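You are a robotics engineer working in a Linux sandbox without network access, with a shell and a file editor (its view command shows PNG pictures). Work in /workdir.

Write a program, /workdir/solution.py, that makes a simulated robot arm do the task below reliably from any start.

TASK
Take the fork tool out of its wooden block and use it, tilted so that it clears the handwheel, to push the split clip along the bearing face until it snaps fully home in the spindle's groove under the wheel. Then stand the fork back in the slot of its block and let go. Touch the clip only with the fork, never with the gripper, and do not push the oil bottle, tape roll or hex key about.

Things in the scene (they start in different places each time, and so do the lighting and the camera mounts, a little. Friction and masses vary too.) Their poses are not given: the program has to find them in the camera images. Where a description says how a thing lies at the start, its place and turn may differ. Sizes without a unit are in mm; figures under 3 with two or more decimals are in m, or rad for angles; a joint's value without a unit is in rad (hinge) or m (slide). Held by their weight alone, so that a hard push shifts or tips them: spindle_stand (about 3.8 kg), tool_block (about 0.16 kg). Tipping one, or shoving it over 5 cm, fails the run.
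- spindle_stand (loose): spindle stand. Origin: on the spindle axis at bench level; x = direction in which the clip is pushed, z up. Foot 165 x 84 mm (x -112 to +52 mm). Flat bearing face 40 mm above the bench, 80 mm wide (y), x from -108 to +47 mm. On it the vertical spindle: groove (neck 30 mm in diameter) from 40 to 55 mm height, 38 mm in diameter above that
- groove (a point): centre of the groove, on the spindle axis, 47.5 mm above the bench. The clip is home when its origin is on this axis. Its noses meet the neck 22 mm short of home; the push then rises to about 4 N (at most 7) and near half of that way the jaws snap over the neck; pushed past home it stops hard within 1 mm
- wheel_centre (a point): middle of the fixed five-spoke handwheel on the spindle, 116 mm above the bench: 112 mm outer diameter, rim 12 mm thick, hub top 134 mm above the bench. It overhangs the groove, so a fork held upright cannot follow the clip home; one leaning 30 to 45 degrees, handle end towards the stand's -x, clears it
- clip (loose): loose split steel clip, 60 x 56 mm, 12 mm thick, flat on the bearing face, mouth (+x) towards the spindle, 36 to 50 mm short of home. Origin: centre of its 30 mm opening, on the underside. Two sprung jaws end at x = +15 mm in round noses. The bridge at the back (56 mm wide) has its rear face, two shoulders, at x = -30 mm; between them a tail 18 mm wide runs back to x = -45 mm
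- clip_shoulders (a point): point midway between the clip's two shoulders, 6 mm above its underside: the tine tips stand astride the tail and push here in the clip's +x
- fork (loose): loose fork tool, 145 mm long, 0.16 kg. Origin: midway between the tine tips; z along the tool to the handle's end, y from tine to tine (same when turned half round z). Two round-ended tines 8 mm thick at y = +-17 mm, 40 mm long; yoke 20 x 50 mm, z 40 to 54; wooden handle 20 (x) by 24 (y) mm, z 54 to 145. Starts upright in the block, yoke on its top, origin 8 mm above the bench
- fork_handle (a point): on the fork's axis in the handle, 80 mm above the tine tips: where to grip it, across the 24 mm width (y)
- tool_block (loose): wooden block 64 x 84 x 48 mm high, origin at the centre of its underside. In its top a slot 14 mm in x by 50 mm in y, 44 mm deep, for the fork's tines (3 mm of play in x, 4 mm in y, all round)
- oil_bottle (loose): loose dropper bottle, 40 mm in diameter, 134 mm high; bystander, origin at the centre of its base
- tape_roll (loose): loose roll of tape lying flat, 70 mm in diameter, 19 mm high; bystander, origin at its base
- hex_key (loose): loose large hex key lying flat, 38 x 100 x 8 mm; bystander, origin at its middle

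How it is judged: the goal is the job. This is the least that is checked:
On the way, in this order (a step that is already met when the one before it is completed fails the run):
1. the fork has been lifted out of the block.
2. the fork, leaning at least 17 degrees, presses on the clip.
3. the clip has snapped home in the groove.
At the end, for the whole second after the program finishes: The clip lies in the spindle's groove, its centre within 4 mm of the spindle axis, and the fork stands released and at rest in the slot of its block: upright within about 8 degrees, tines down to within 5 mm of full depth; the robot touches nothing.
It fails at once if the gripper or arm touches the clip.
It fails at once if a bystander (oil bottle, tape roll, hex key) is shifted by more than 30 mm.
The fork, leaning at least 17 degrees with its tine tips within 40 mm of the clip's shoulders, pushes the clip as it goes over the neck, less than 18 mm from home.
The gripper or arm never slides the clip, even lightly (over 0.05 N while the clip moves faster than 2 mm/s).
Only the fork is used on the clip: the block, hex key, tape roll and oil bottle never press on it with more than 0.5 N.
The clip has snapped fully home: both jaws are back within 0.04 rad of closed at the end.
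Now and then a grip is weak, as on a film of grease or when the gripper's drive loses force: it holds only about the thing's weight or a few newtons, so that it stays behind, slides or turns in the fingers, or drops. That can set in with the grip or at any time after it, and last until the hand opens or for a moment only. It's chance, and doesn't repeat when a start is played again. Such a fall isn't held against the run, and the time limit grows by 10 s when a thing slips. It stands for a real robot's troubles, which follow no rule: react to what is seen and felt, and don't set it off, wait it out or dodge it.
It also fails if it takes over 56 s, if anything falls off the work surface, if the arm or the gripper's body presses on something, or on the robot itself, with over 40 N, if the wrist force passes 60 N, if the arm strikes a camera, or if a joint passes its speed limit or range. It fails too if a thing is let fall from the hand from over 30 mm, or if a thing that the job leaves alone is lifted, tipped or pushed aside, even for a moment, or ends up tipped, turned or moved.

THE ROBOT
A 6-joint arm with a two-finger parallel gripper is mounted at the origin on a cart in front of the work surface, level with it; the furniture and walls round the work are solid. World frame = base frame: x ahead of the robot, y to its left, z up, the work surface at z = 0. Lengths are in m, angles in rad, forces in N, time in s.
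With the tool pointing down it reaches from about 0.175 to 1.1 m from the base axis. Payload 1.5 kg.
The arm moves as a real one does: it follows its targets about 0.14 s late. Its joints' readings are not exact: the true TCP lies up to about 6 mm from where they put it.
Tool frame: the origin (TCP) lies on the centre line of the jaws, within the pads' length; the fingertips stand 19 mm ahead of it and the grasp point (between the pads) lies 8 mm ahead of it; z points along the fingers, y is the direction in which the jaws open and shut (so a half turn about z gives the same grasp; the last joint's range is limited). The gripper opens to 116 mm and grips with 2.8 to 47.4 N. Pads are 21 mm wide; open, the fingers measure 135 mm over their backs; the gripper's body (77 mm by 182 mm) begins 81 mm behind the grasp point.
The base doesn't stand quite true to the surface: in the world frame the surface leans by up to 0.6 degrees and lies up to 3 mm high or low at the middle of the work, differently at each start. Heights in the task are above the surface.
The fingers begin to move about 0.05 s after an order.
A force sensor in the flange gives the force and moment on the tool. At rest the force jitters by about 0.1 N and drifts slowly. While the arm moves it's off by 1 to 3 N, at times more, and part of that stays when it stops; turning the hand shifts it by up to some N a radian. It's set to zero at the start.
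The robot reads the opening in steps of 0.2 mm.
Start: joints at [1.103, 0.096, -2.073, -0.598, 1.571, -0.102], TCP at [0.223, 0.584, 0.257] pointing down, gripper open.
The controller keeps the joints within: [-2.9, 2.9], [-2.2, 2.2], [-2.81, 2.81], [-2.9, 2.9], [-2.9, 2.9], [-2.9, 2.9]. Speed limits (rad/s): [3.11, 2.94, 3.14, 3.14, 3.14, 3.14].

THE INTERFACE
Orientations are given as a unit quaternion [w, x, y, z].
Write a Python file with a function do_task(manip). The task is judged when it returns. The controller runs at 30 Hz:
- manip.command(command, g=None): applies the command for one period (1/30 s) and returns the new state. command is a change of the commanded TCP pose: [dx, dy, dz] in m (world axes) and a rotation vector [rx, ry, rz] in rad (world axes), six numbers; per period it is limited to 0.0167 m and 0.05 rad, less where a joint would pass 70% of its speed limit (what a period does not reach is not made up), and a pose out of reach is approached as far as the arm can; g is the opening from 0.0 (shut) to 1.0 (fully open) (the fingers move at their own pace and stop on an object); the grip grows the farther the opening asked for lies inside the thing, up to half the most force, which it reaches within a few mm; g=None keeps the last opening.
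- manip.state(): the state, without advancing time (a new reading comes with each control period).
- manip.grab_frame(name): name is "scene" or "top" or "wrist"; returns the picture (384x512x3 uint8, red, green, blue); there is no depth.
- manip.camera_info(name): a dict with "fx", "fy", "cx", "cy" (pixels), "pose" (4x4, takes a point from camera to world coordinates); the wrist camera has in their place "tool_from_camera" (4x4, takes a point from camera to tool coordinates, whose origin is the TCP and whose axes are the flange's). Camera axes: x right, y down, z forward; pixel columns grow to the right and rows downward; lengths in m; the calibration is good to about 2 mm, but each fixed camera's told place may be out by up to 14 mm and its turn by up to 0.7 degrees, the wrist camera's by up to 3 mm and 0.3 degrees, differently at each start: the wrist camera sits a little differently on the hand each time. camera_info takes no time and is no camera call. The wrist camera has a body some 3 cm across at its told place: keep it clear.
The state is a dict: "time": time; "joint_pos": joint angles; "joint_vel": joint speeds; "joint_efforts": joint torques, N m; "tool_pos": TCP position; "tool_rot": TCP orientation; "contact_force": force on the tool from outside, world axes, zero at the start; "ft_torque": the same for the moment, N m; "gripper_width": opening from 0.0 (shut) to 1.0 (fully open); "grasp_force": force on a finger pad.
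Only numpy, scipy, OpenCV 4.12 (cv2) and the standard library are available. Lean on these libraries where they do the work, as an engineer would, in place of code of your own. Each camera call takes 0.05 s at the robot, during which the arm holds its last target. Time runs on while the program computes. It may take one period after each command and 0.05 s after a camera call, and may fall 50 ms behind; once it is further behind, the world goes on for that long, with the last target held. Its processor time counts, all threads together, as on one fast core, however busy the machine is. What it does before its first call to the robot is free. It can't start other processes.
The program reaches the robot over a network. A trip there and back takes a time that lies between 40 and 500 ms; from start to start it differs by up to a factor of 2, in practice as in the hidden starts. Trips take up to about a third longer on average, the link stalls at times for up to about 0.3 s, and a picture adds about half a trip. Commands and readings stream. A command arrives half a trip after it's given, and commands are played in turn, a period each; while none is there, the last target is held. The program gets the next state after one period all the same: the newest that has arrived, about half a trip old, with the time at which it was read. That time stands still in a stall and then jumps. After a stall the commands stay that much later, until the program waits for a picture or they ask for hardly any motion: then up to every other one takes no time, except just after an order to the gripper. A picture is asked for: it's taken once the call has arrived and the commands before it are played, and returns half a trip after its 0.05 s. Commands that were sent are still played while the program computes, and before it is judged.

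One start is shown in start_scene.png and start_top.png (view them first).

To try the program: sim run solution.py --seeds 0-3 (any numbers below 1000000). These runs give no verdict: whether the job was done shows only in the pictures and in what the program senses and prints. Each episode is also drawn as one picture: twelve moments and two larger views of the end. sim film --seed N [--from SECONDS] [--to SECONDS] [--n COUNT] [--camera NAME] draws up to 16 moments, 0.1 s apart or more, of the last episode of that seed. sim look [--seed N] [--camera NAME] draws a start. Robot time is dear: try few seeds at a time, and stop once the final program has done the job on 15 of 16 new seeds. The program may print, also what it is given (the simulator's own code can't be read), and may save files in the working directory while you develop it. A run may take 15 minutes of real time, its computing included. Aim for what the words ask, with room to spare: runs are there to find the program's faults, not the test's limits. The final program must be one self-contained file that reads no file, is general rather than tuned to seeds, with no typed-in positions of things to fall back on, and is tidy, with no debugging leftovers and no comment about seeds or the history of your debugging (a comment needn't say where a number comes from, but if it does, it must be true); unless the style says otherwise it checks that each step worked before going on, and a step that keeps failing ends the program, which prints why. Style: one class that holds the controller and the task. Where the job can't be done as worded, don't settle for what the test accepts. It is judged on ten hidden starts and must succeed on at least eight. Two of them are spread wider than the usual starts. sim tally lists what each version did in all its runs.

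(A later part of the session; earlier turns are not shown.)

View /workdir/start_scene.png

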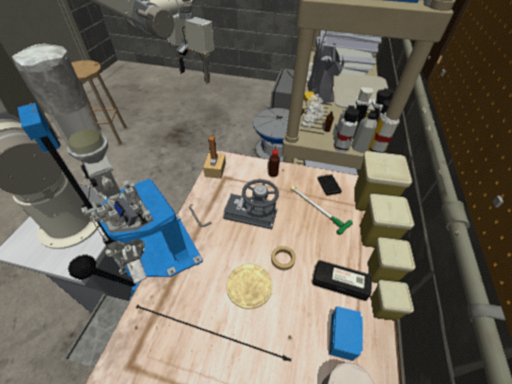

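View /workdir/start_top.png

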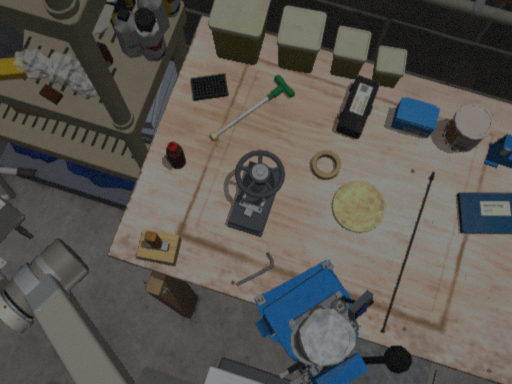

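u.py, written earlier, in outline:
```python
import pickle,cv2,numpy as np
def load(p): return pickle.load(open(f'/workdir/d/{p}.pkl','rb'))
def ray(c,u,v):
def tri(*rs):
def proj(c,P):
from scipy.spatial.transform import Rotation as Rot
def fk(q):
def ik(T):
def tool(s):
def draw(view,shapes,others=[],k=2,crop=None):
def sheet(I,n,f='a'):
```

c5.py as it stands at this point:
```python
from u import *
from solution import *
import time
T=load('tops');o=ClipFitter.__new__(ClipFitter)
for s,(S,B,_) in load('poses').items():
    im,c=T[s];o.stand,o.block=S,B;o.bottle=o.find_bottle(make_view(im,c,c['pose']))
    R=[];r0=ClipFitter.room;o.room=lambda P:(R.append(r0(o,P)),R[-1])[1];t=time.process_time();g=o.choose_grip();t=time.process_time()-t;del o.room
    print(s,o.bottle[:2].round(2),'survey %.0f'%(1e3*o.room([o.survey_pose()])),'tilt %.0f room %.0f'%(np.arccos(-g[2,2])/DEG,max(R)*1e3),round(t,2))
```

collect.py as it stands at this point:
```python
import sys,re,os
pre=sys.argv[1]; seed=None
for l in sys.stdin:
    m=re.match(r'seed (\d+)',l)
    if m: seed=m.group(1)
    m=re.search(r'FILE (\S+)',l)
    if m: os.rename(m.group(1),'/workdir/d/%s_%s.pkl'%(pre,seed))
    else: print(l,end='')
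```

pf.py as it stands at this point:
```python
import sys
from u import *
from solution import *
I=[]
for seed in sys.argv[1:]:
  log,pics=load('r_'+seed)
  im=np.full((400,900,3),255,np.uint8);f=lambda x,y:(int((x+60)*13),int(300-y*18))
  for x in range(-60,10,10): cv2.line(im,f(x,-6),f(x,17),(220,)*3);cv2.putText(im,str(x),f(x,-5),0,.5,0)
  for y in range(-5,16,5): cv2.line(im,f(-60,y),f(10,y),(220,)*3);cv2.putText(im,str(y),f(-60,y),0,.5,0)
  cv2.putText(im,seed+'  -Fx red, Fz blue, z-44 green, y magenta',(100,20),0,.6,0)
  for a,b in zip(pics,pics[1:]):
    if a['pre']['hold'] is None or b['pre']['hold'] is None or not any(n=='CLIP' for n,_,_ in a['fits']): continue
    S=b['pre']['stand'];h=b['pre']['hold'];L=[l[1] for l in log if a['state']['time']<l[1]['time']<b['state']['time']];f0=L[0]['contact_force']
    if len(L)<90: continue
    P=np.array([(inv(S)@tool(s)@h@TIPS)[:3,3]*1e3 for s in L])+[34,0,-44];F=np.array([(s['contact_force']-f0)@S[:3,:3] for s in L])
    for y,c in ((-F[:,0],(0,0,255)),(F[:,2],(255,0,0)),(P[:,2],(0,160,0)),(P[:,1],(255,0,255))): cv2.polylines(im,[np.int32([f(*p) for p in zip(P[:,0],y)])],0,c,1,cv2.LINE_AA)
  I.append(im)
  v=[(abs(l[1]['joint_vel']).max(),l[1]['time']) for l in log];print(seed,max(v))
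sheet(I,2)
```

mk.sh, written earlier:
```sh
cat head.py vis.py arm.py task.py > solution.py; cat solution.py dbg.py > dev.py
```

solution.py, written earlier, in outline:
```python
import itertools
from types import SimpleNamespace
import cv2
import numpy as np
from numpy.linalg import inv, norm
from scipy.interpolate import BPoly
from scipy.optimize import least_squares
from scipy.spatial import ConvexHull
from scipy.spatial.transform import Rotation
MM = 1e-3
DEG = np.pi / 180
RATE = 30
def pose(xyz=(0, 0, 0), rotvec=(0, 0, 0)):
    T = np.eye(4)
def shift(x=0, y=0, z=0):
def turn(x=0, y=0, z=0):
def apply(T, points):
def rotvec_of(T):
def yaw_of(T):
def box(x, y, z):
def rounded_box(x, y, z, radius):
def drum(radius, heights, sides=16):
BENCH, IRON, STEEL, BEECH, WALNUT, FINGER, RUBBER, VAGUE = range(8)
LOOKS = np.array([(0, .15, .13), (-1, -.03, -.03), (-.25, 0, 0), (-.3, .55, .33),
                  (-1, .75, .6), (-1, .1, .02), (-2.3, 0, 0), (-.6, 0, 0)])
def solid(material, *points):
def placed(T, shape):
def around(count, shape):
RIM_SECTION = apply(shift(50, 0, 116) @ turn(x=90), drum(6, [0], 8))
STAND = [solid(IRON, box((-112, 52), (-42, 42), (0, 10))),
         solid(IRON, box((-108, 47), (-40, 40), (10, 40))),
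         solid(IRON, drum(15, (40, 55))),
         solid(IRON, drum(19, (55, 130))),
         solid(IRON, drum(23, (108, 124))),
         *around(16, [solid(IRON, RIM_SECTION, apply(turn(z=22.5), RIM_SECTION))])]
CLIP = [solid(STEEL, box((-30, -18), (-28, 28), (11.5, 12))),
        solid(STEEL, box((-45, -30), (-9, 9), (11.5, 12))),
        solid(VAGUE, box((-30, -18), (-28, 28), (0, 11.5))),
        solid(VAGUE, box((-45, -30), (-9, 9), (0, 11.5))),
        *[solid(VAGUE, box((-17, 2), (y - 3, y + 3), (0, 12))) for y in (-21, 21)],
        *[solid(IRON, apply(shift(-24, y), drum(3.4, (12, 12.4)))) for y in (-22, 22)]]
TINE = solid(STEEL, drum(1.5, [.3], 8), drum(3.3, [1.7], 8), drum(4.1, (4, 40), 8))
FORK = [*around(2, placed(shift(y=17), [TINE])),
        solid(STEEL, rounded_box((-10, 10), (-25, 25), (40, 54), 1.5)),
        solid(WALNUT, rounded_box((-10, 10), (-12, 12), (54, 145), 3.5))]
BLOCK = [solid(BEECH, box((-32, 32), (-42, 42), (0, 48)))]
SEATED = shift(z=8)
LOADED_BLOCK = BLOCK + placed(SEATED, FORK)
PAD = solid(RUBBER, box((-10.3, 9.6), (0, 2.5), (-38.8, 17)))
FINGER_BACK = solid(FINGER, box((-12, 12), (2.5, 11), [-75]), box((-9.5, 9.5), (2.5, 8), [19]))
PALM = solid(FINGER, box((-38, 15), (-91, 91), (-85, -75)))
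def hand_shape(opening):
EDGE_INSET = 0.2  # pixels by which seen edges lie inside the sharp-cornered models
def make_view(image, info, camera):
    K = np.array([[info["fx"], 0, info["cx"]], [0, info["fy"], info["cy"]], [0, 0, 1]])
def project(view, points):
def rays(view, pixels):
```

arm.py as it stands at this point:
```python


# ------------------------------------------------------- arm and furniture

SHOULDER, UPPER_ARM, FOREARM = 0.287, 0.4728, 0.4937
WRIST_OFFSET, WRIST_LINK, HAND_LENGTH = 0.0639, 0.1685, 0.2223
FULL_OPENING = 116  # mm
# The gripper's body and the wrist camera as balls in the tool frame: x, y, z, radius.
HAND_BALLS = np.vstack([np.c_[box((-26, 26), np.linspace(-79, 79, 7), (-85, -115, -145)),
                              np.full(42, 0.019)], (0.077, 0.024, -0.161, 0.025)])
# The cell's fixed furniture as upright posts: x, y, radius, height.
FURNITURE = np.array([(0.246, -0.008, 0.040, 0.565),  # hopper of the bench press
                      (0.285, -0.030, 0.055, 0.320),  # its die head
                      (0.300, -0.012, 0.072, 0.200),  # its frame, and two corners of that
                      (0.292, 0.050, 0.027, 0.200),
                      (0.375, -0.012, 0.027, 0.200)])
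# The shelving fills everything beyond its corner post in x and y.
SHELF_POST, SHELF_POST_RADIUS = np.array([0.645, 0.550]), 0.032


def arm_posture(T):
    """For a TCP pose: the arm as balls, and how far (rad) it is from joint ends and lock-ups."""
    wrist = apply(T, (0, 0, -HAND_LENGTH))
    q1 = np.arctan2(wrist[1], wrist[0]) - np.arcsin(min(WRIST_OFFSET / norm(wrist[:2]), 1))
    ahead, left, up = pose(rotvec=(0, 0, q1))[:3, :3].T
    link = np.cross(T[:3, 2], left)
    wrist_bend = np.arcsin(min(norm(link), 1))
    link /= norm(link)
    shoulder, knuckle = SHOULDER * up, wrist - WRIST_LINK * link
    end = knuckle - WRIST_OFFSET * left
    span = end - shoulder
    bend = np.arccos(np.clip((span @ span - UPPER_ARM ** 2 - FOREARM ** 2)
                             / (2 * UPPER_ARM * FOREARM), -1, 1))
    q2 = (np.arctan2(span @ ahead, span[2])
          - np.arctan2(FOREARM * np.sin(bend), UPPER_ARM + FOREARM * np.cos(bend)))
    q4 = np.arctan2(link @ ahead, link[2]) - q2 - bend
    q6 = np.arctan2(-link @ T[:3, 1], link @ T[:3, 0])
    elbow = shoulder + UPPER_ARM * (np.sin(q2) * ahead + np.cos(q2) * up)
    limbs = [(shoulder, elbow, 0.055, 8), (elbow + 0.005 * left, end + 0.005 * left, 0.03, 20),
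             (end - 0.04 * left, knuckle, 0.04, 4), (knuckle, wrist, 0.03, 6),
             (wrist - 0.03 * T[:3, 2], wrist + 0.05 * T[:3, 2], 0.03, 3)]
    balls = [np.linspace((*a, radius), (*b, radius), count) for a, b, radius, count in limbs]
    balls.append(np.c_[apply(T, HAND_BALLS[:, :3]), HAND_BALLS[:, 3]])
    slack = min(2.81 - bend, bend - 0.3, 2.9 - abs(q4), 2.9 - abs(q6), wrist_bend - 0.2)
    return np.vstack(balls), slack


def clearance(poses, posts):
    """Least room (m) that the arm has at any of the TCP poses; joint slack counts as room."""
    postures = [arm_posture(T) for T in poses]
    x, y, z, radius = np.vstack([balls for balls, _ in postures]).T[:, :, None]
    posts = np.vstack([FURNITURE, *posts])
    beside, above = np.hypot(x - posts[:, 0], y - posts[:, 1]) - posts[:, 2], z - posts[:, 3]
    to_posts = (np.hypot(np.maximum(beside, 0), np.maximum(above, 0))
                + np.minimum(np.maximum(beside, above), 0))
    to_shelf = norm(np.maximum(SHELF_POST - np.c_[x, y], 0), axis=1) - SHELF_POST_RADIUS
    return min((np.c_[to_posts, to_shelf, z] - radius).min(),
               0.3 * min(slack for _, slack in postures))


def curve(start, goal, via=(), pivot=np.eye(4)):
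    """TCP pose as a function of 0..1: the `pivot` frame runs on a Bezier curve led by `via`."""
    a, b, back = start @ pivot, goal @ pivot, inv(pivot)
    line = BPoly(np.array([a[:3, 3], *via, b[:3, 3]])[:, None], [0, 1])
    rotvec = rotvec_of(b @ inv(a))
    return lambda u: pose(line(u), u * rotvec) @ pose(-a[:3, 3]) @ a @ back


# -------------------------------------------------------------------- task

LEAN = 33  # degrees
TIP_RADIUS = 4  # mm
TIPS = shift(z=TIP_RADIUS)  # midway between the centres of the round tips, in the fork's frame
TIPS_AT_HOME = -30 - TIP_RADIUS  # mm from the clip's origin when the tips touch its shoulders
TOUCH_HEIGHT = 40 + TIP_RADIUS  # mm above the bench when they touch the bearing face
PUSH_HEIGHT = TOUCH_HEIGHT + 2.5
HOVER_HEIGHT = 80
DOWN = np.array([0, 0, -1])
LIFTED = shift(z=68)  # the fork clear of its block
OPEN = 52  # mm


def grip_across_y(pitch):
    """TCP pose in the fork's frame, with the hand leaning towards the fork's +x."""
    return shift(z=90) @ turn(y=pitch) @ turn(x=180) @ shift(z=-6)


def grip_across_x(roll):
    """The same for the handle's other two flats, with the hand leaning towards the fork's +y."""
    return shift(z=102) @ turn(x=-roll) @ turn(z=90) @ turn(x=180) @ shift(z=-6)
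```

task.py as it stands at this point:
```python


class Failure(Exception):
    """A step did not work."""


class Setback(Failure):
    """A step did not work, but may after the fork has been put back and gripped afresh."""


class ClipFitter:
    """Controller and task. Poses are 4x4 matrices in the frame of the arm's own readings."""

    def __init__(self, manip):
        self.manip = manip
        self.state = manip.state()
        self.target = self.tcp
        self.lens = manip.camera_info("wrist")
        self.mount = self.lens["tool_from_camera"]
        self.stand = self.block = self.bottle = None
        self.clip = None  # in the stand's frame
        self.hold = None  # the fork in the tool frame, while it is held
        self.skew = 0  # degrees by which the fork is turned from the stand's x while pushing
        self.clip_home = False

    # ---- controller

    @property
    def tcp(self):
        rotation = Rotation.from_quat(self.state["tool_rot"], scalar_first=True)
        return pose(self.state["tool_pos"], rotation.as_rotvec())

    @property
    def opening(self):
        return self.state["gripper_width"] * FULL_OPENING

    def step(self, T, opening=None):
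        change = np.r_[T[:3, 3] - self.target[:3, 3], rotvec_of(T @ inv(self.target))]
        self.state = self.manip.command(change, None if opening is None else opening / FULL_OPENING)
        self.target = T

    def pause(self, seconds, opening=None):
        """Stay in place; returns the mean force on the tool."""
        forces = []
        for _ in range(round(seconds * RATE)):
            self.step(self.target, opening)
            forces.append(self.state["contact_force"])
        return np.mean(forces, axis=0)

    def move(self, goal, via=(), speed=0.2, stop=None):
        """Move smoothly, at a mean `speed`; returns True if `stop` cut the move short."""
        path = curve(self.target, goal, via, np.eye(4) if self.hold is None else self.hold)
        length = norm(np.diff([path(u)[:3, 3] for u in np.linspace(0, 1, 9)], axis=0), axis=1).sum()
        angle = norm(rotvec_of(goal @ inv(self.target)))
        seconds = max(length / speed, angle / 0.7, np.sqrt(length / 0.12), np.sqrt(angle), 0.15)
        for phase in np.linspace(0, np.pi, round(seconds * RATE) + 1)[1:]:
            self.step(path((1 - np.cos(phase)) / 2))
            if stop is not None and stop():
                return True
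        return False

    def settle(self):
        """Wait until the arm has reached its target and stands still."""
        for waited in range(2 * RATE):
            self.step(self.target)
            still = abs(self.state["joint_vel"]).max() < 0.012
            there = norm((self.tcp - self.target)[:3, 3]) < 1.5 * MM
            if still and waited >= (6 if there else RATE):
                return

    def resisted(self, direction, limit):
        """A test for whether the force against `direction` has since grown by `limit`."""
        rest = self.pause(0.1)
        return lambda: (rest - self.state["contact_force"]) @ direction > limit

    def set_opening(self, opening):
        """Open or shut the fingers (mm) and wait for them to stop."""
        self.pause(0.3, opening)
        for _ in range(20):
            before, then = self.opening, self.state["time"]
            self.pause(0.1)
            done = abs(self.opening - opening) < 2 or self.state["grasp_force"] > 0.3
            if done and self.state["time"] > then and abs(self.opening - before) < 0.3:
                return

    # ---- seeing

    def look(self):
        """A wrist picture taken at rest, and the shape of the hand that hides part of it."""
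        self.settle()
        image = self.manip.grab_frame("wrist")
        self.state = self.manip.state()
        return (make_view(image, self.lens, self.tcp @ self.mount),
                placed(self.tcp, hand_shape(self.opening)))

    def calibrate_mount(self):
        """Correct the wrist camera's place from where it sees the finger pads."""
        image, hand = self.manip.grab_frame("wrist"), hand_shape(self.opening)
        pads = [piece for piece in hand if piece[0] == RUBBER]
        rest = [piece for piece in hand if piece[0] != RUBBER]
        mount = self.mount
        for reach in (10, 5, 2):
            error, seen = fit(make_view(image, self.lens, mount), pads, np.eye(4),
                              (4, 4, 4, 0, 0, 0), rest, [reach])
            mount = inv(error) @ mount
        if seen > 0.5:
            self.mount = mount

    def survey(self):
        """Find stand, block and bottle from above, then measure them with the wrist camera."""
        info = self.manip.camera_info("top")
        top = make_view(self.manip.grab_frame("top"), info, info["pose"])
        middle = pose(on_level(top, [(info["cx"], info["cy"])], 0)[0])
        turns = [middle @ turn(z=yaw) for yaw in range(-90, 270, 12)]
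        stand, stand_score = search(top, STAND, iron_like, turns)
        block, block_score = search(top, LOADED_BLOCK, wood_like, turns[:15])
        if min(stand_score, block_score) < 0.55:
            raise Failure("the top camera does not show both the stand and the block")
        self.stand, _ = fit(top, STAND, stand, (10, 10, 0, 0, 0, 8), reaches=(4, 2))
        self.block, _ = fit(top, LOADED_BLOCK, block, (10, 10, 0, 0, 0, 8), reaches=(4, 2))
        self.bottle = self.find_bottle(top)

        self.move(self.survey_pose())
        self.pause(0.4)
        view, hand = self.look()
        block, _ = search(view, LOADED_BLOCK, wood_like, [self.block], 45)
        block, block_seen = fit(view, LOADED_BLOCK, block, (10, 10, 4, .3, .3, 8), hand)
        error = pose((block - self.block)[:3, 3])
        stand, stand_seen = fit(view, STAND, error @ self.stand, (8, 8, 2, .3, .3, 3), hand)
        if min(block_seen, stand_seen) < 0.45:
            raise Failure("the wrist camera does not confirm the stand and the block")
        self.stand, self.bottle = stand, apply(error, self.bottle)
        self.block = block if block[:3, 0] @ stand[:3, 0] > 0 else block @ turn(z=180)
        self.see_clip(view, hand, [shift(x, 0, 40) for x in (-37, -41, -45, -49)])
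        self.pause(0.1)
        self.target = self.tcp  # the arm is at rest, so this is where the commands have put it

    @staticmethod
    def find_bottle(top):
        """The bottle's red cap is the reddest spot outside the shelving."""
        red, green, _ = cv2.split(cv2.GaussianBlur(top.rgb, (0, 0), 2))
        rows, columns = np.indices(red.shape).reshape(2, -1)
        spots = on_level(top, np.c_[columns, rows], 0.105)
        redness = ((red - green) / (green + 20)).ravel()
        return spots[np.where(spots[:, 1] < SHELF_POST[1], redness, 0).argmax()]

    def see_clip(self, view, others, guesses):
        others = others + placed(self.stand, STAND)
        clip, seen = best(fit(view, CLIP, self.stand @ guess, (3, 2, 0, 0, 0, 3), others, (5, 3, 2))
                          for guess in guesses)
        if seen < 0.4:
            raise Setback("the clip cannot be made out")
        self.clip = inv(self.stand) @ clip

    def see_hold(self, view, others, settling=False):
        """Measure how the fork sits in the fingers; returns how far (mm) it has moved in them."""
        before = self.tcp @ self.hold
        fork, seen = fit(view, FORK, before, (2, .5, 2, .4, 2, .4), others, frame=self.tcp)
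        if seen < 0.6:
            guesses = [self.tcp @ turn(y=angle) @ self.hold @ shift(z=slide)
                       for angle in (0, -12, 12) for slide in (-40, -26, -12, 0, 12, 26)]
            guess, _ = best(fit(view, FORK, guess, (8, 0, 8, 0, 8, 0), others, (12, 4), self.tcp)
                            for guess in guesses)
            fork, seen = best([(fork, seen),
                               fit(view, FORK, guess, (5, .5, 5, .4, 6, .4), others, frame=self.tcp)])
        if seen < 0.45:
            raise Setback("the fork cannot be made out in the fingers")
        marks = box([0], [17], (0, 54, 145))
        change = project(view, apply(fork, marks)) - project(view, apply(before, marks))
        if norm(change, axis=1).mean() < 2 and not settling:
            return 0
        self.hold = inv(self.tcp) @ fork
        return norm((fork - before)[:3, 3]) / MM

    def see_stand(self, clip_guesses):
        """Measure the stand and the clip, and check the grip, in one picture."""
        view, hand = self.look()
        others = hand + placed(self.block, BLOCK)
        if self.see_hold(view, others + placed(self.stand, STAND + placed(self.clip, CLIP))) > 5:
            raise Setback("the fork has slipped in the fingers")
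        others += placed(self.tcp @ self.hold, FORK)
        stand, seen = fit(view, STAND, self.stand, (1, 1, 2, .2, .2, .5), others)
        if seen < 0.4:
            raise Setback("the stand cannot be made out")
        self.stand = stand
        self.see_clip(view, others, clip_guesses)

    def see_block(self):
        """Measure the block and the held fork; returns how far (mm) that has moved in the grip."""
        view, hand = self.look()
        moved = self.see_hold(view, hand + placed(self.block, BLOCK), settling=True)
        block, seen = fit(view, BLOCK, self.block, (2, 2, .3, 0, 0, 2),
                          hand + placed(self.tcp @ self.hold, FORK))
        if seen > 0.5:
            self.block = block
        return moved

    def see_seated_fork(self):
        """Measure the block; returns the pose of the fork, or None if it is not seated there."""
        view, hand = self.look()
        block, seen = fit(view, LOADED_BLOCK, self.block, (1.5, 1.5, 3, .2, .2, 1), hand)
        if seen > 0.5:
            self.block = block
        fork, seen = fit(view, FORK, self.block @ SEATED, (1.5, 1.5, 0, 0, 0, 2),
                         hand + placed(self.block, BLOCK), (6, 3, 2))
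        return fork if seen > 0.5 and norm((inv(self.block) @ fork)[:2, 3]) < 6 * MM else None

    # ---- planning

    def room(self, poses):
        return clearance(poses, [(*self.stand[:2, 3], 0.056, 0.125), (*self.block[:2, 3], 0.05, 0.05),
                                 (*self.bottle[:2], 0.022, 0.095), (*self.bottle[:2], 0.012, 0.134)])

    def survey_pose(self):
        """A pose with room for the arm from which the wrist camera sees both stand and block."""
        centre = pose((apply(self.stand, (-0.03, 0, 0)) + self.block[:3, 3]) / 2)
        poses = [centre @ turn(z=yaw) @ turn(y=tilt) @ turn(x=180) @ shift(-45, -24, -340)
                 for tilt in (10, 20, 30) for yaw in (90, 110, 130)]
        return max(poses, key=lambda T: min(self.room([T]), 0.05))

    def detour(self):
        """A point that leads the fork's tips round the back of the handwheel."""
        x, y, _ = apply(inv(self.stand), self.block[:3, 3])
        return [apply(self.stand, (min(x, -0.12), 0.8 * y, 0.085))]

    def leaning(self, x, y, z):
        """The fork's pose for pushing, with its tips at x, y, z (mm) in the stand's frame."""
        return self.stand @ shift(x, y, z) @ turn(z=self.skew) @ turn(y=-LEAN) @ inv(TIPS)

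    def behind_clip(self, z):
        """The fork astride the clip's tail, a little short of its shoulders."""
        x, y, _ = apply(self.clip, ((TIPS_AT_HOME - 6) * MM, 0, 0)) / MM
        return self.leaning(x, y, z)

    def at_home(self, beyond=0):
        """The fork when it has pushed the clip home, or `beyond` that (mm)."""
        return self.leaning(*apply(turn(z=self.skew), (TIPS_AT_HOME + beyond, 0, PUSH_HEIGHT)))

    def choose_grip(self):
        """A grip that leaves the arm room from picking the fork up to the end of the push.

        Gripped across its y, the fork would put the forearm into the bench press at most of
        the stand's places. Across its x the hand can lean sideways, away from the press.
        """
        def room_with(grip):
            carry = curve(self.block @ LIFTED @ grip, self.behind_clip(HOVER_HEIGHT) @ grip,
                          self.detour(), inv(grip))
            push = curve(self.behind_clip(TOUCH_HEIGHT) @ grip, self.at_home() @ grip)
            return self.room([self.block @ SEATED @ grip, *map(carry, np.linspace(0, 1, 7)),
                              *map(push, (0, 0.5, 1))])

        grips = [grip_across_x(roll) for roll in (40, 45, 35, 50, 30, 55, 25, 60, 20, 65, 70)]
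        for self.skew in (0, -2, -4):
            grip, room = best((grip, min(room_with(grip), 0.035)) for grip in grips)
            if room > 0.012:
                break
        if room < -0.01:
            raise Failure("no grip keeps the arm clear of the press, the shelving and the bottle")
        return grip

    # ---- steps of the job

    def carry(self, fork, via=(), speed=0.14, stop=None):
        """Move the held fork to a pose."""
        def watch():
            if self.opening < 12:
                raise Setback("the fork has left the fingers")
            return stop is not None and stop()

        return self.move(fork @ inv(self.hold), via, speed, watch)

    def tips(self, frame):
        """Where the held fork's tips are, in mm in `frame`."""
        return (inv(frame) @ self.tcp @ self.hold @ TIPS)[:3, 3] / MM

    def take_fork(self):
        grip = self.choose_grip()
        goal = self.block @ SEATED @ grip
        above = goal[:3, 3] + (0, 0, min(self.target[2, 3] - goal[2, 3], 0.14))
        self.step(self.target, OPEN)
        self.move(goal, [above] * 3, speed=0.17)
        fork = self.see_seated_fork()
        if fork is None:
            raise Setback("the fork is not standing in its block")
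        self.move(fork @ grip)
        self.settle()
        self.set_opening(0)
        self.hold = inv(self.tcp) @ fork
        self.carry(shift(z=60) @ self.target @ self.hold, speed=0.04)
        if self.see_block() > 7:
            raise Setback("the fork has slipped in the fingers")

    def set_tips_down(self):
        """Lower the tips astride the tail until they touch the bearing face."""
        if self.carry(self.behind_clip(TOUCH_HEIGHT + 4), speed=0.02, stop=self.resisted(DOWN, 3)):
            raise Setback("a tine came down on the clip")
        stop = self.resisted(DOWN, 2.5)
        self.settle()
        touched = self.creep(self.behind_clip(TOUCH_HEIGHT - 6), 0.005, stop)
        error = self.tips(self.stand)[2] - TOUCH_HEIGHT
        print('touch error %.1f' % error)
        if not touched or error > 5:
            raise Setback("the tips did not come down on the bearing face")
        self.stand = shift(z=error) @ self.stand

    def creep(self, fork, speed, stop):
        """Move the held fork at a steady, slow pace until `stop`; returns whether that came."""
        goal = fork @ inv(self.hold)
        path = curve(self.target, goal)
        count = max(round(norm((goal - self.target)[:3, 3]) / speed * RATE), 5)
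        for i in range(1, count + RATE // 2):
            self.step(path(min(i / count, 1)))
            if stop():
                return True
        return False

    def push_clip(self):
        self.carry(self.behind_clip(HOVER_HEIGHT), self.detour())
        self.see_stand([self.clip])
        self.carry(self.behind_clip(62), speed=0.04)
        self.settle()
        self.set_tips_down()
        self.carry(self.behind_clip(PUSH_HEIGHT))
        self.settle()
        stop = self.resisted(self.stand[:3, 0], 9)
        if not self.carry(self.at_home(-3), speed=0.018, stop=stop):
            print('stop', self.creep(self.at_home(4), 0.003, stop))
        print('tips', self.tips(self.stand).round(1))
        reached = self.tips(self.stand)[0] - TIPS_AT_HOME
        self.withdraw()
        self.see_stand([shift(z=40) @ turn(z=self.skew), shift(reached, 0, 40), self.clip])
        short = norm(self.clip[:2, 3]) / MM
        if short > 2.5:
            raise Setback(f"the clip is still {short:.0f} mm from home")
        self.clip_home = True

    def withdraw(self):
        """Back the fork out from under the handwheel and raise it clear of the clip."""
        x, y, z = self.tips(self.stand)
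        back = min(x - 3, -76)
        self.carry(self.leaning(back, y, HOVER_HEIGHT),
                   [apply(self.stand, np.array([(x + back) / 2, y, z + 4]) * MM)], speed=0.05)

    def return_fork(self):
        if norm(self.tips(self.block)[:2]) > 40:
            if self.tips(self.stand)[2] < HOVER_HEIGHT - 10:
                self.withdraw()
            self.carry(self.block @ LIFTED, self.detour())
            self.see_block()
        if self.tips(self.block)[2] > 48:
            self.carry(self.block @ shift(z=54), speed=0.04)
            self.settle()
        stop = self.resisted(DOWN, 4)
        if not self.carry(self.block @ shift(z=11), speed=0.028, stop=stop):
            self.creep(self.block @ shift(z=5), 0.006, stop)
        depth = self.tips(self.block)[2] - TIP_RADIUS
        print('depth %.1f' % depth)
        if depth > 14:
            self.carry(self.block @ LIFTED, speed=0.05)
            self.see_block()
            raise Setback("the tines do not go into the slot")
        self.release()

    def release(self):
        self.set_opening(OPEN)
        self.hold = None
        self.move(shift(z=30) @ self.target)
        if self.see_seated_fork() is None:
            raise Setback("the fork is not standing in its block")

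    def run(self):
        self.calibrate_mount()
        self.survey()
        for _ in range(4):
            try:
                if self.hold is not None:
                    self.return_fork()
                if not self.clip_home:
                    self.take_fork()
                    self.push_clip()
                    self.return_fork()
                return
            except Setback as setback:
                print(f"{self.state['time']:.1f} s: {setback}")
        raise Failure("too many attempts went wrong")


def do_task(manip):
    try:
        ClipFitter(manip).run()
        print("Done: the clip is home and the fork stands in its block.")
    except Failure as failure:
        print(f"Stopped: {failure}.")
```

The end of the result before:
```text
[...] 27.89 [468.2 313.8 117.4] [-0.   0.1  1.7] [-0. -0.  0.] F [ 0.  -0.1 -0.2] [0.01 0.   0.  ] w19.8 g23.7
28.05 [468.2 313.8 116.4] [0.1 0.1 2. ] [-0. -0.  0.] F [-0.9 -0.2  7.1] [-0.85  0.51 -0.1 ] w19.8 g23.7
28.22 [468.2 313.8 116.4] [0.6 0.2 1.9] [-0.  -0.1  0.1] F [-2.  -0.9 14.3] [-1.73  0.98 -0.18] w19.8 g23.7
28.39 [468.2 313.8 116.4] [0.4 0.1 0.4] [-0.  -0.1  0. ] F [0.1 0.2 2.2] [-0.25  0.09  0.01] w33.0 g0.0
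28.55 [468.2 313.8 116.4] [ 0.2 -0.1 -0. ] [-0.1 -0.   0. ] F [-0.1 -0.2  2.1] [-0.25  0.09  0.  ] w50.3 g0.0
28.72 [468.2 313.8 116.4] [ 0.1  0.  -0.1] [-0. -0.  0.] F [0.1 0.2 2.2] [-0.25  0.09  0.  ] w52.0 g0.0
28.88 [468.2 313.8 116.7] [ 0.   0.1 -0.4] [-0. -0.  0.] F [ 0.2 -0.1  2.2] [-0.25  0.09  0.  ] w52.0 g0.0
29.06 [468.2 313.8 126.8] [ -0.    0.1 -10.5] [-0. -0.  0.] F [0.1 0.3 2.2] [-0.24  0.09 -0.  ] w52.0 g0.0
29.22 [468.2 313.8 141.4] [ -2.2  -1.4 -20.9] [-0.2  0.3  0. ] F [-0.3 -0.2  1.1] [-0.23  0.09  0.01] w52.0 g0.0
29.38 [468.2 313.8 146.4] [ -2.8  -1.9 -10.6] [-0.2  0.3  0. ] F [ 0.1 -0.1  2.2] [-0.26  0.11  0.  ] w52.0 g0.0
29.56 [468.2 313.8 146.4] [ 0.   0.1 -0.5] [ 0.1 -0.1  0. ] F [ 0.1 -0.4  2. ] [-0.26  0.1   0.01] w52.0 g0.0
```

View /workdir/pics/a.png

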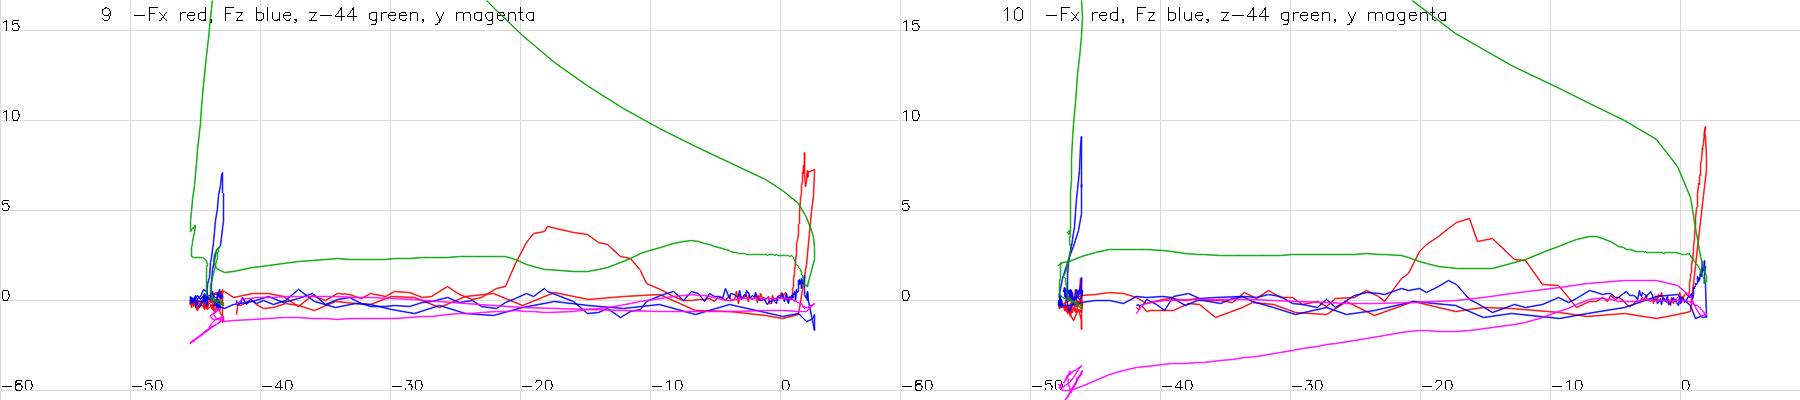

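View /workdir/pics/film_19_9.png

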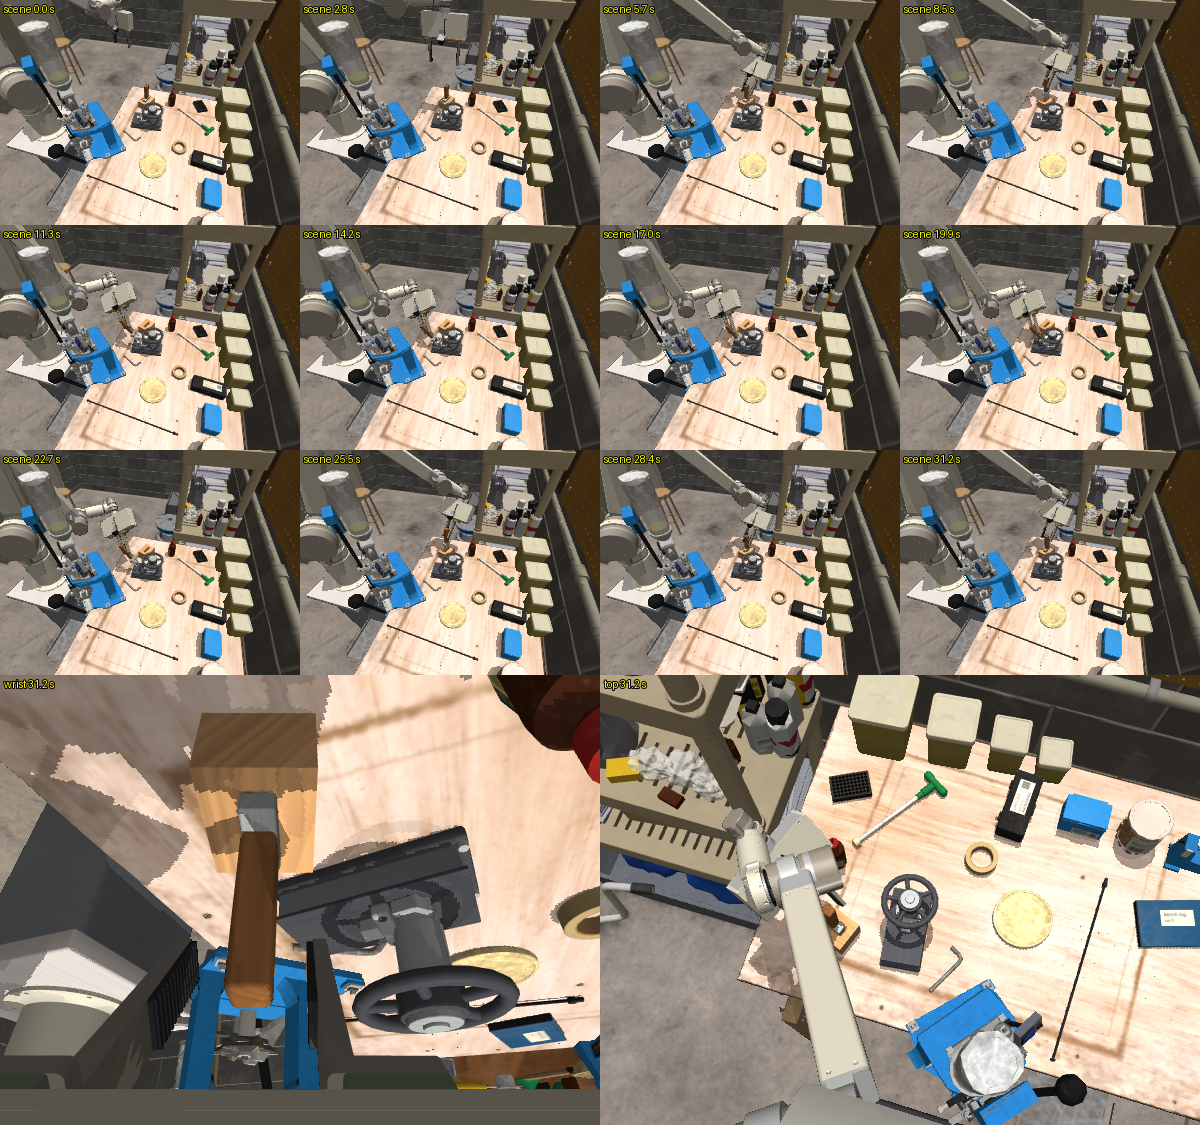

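```bash
cd /workdir; python3 - <<'E'
s=open('arm.py').read()
s=s.replace('''    """For a TCP pose: the arm as balls, and how far (rad) it is from joint ends and lock-ups."""''','''    """For a TCP pose: the joint angles, and the arm as balls."""''')
s=s.replace("    wrist_bend = np.arcsin(min(norm(link), 1))\n","")
s=s.replace('''    slack = min(2.81 - bend, bend - 0.3, 2.9 - abs(q4), 2.9 - abs(q6), wrist_bend - 0.2)
    return np.vstack(balls), slack
''','''    return np.array([q1, q2, -bend, q4, np.arccos(-T[:3, 2] @ left), q6]), np.vstack(balls)
''')
s=s.replace('''    postures = [arm_posture(T) for T in poses]
    x, y, z, radius = np.vstack([balls for balls, _ in postures]).T[:, :, None]
''','''    joints, balls = zip(*map(arm_posture, poses))
    slack = np.minimum(joints - JOINTS_LOW, JOINTS_HIGH - joints).min()
    x, y, z, radius = np.vstack(balls).T[:, :, None]
''').replace(''',
               0.3 * min(slack for _, slack in postures))''',", 0.3 * slack)")
s=s.replace("FULL_OPENING =","""# Joint ranges, narrowed to keep the elbow and the wrist away from their singular postures.
JOINTS_LOW = np.array([-2.9, -2.2, -2.81, -2.9, 0.2, -2.9])
JOINTS_HIGH = np.array([2.9, 2.2, -0.3, 2.9, 2.9, 2.9])
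FULL_OPENING =""")
open('arm.py','w').write(s)
s=open('task.py').read()
a=s.index("        length = norm(np.diff");b=s.index("            if stop is not None and stop():\n                return True")
s=s[:a]+'''        knots = np.linspace(0, 1, 17)
        poses = np.array([path(u) for u in knots])
        lengths = norm(np.diff(poses[:, :3, 3], axis=0), axis=1)
        swings = abs(np.diff([arm_posture(T)[0] for T in poses], axis=0)).max(1)
        angle = norm(rotvec_of(goal @ inv(self.target)))
        spans = np.maximum(np.hypot(lengths / speed, swings / 1.0), angle / 16 / 0.75 + 1e-6)
        shares = np.r_[0, spans.cumsum()] / spans.sum()
        seconds = max(spans.sum(), np.sqrt(lengths.sum() / 0.12), np.sqrt(angle), 0.15)
        for phase in np.linspace(0, np.pi, round(seconds * RATE) + 1)[1:]:
            self.step(path(np.interp((1 - np.cos(phase)) / 2, shares, knots)))
'''+s[b:]
s=s.replace('''        self.move(fork @ grip)
        self.settle()
''','''        if abs((inv(self.tcp) @ fork @ grip)[:3, 3] / (4, 2, 4)).max() > MM:
            self.move(fork @ grip)
            self.settle()
''')
s=s.replace('''        stop = self.resisted(self.stand[:3, 0], 9)
        if not self.carry(self.at_home(-3), speed=0.018, stop=stop):
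            print('stop', self.creep(self.at_home(4), 0.003, stop))
''','''        jammed, at_stop = (self.resisted(self.stand[:3, 0], limit) for limit in (10, 3.5))
        if not self.carry(self.at_home(-2), speed=0.022, stop=jammed):
            print('stop', self.creep(self.at_home(4), 0.004, at_stop))
''')
s=s.replace('''        stop = self.resisted(DOWN, 4)
        if not self.carry(self.block @ shift(z=11), speed=0.028, stop=stop):
            self.creep(self.block @ shift(z=5), 0.006, stop)
''','''        self.carry(self.block @ SEATED @ shift(z=0.5), speed=0.03, stop=self.resisted(DOWN, 4))
        self.pause(0.25)
''').replace("short > 2.5","short > 3.5")
open('task.py','w').write(s)
E
sh mk.sh; cat > c5.py <<'E'
from u import *
from solution import *
import time
T=load('tops');o=ClipFitter.__new__(ClipFitter);T0=tool(load('r_9')[1][0]['state']);R=[]
for s,(S,B,_) in load('poses').items():
    im,c=T[s];o.stand,o.block=S,B;o.bottle=o.find_bottle(make_view(im,c,c['pose']));o.clip=shift(-43,0,40)
    g=o.choose_grip();sv=o.survey_pose();goal=B@SEATED@g;above = goal[:3, 3] + (0, 0, min(sv[2, 3] - goal[2, 3], 0.14))
    U=np.linspace(0,1,25);r=lambda c:int(1e3*o.room(list(map(c,U))))
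    row=(s,round(np.arccos(-g[2,2])/DEG),o.skew,r(curve(T0,sv)),r(curve(sv,goal,[above]*3)),r(curve(B@LIFTED@g,o.behind_clip(80)@g,o.detour(),inv(g))),r(curve(o.behind_clip(44)@g,o.at_home()@g)))
    if min(row[3:])<28: print(row)
E
python3 c5.py; sim run dev.py --seeds 0,1,3,6,8 | python3 collect.py r; python3 pf.py 0 1 3 6 8
```

View /workdir/pics/a.png

```text
(103, 65, 0, 69, 22, 46, 38)
(106, 35, 0, 68, 21, 32, 15)
(107, 20, 0, 105, 19, 19, 44)
(110, 45, 0, 82, 26, 51, 24)
(114, 45, 0, 72, 22, 39, 35)
(124, 45, 0, 87, 19, 19, 25)
(126, 55, -4, 65, 5, 32, 2)
(127, 30, 0, 93, 18, 18, 15)
(135, 35, 0, 81, 18, 12, 15)
(138, 60, 0, 84, 30, 30, 27)
(144, 30, 0, 57, 27, 35, 31)
(147, 30, 0, 81, 27, 53, 36)
(3, 35, 0, 73, 22, 52, 26)
(9, 40, 0, 73, 25, 41, 30)
seed 0: ran (27.14 s, 0.51 s of it while the program computed)
  peaks (forces smoothed over 0.04 s; joint_speed as a share of its limit): {'wrist_N': 6.42, 'joint_speed': 0.26}
  printed:
    skew 0 tilt 20 room pick 40 push 86
    touch error -0.0
    stop True
    tips [-32.6  -0.2  46. ]
    depth 9.2
    Done: the clip is home and the fork stands in its block.
seed 1: ran (30.32 s, 0.48 s of it while the program computed)
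  peaks (forces smoothed over 0.04 s; joint_speed as a share of its limit): {'wrist_N': 6.44, 'joint_speed': 0.27}
  printed:
    skew 0 tilt 35 room pick 33 push 32
    touch error -0.1
    stop True
    tips [-33.   -0.2  45.5]
    depth 8.7
    Done: the clip is home and the fork stands in its block.
seed 3: ran (29.07 s, 0.45 s of it while the program computed)
  peaks (forces smoothed over 0.04 s; joint_speed as a share of its limit): {'wrist_N': 5.88, 'joint_speed': 0.34}
  printed:
    skew 0 tilt 30 room pick 34 push 29
    touch error -0.9
    stop True
    tips [-32.6  -0.   46.2]
    depth 8.6
    Done: the clip is home and the fork stands in its block.
seed 6: ran (30.7 s, 0.57 s of it while the program computed)
  peaks (forces smoothed over 0.04 s; joint_speed as a share of its limit): {'wrist_N': 4.24, 'joint_speed': 0.23}
  printed:
    skew 0 tilt 45 room pick 100 push 36
    touch error -0.0
    stop True
    tips [-30.3  -0.5  45.5]
    depth 8.1
    Done: the clip is home and the fork stands in its block.
seed 8: ran (5.16 s, 0.24 s of it while the program computed)
  peaks (forces smoothed over 0.04 s; joint_speed as a share of its limit): {'wrist_N': 1.08, 'joint_speed': 0.22}
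  printed:
    Stopped: the wrist camera does not confirm the stand and the block.
seed 0 drawn, picture: /workdir/pics/film_24_0.png
seed 1 drawn, picture: /workdir/pics/film_24_1.png
seed 3 drawn, picture: /workdir/pics/film_24_3.png
seed 6 drawn, picture: /workdir/pics/film_24_6.png
seed 8 drawn, picture: /workdir/pics/film_24_8.png
5 run
0 (np.float64(0.8032391164763968), 4.5417)
1 (np.float64(0.8469266030918675), 22.5667)
3 (np.float64(1.062456543890229), 22.0333)
6 (np.float64(0.7125951706401807), 5.1833)
8 (np.float64(0.6946194114978872), 1.8833)
```

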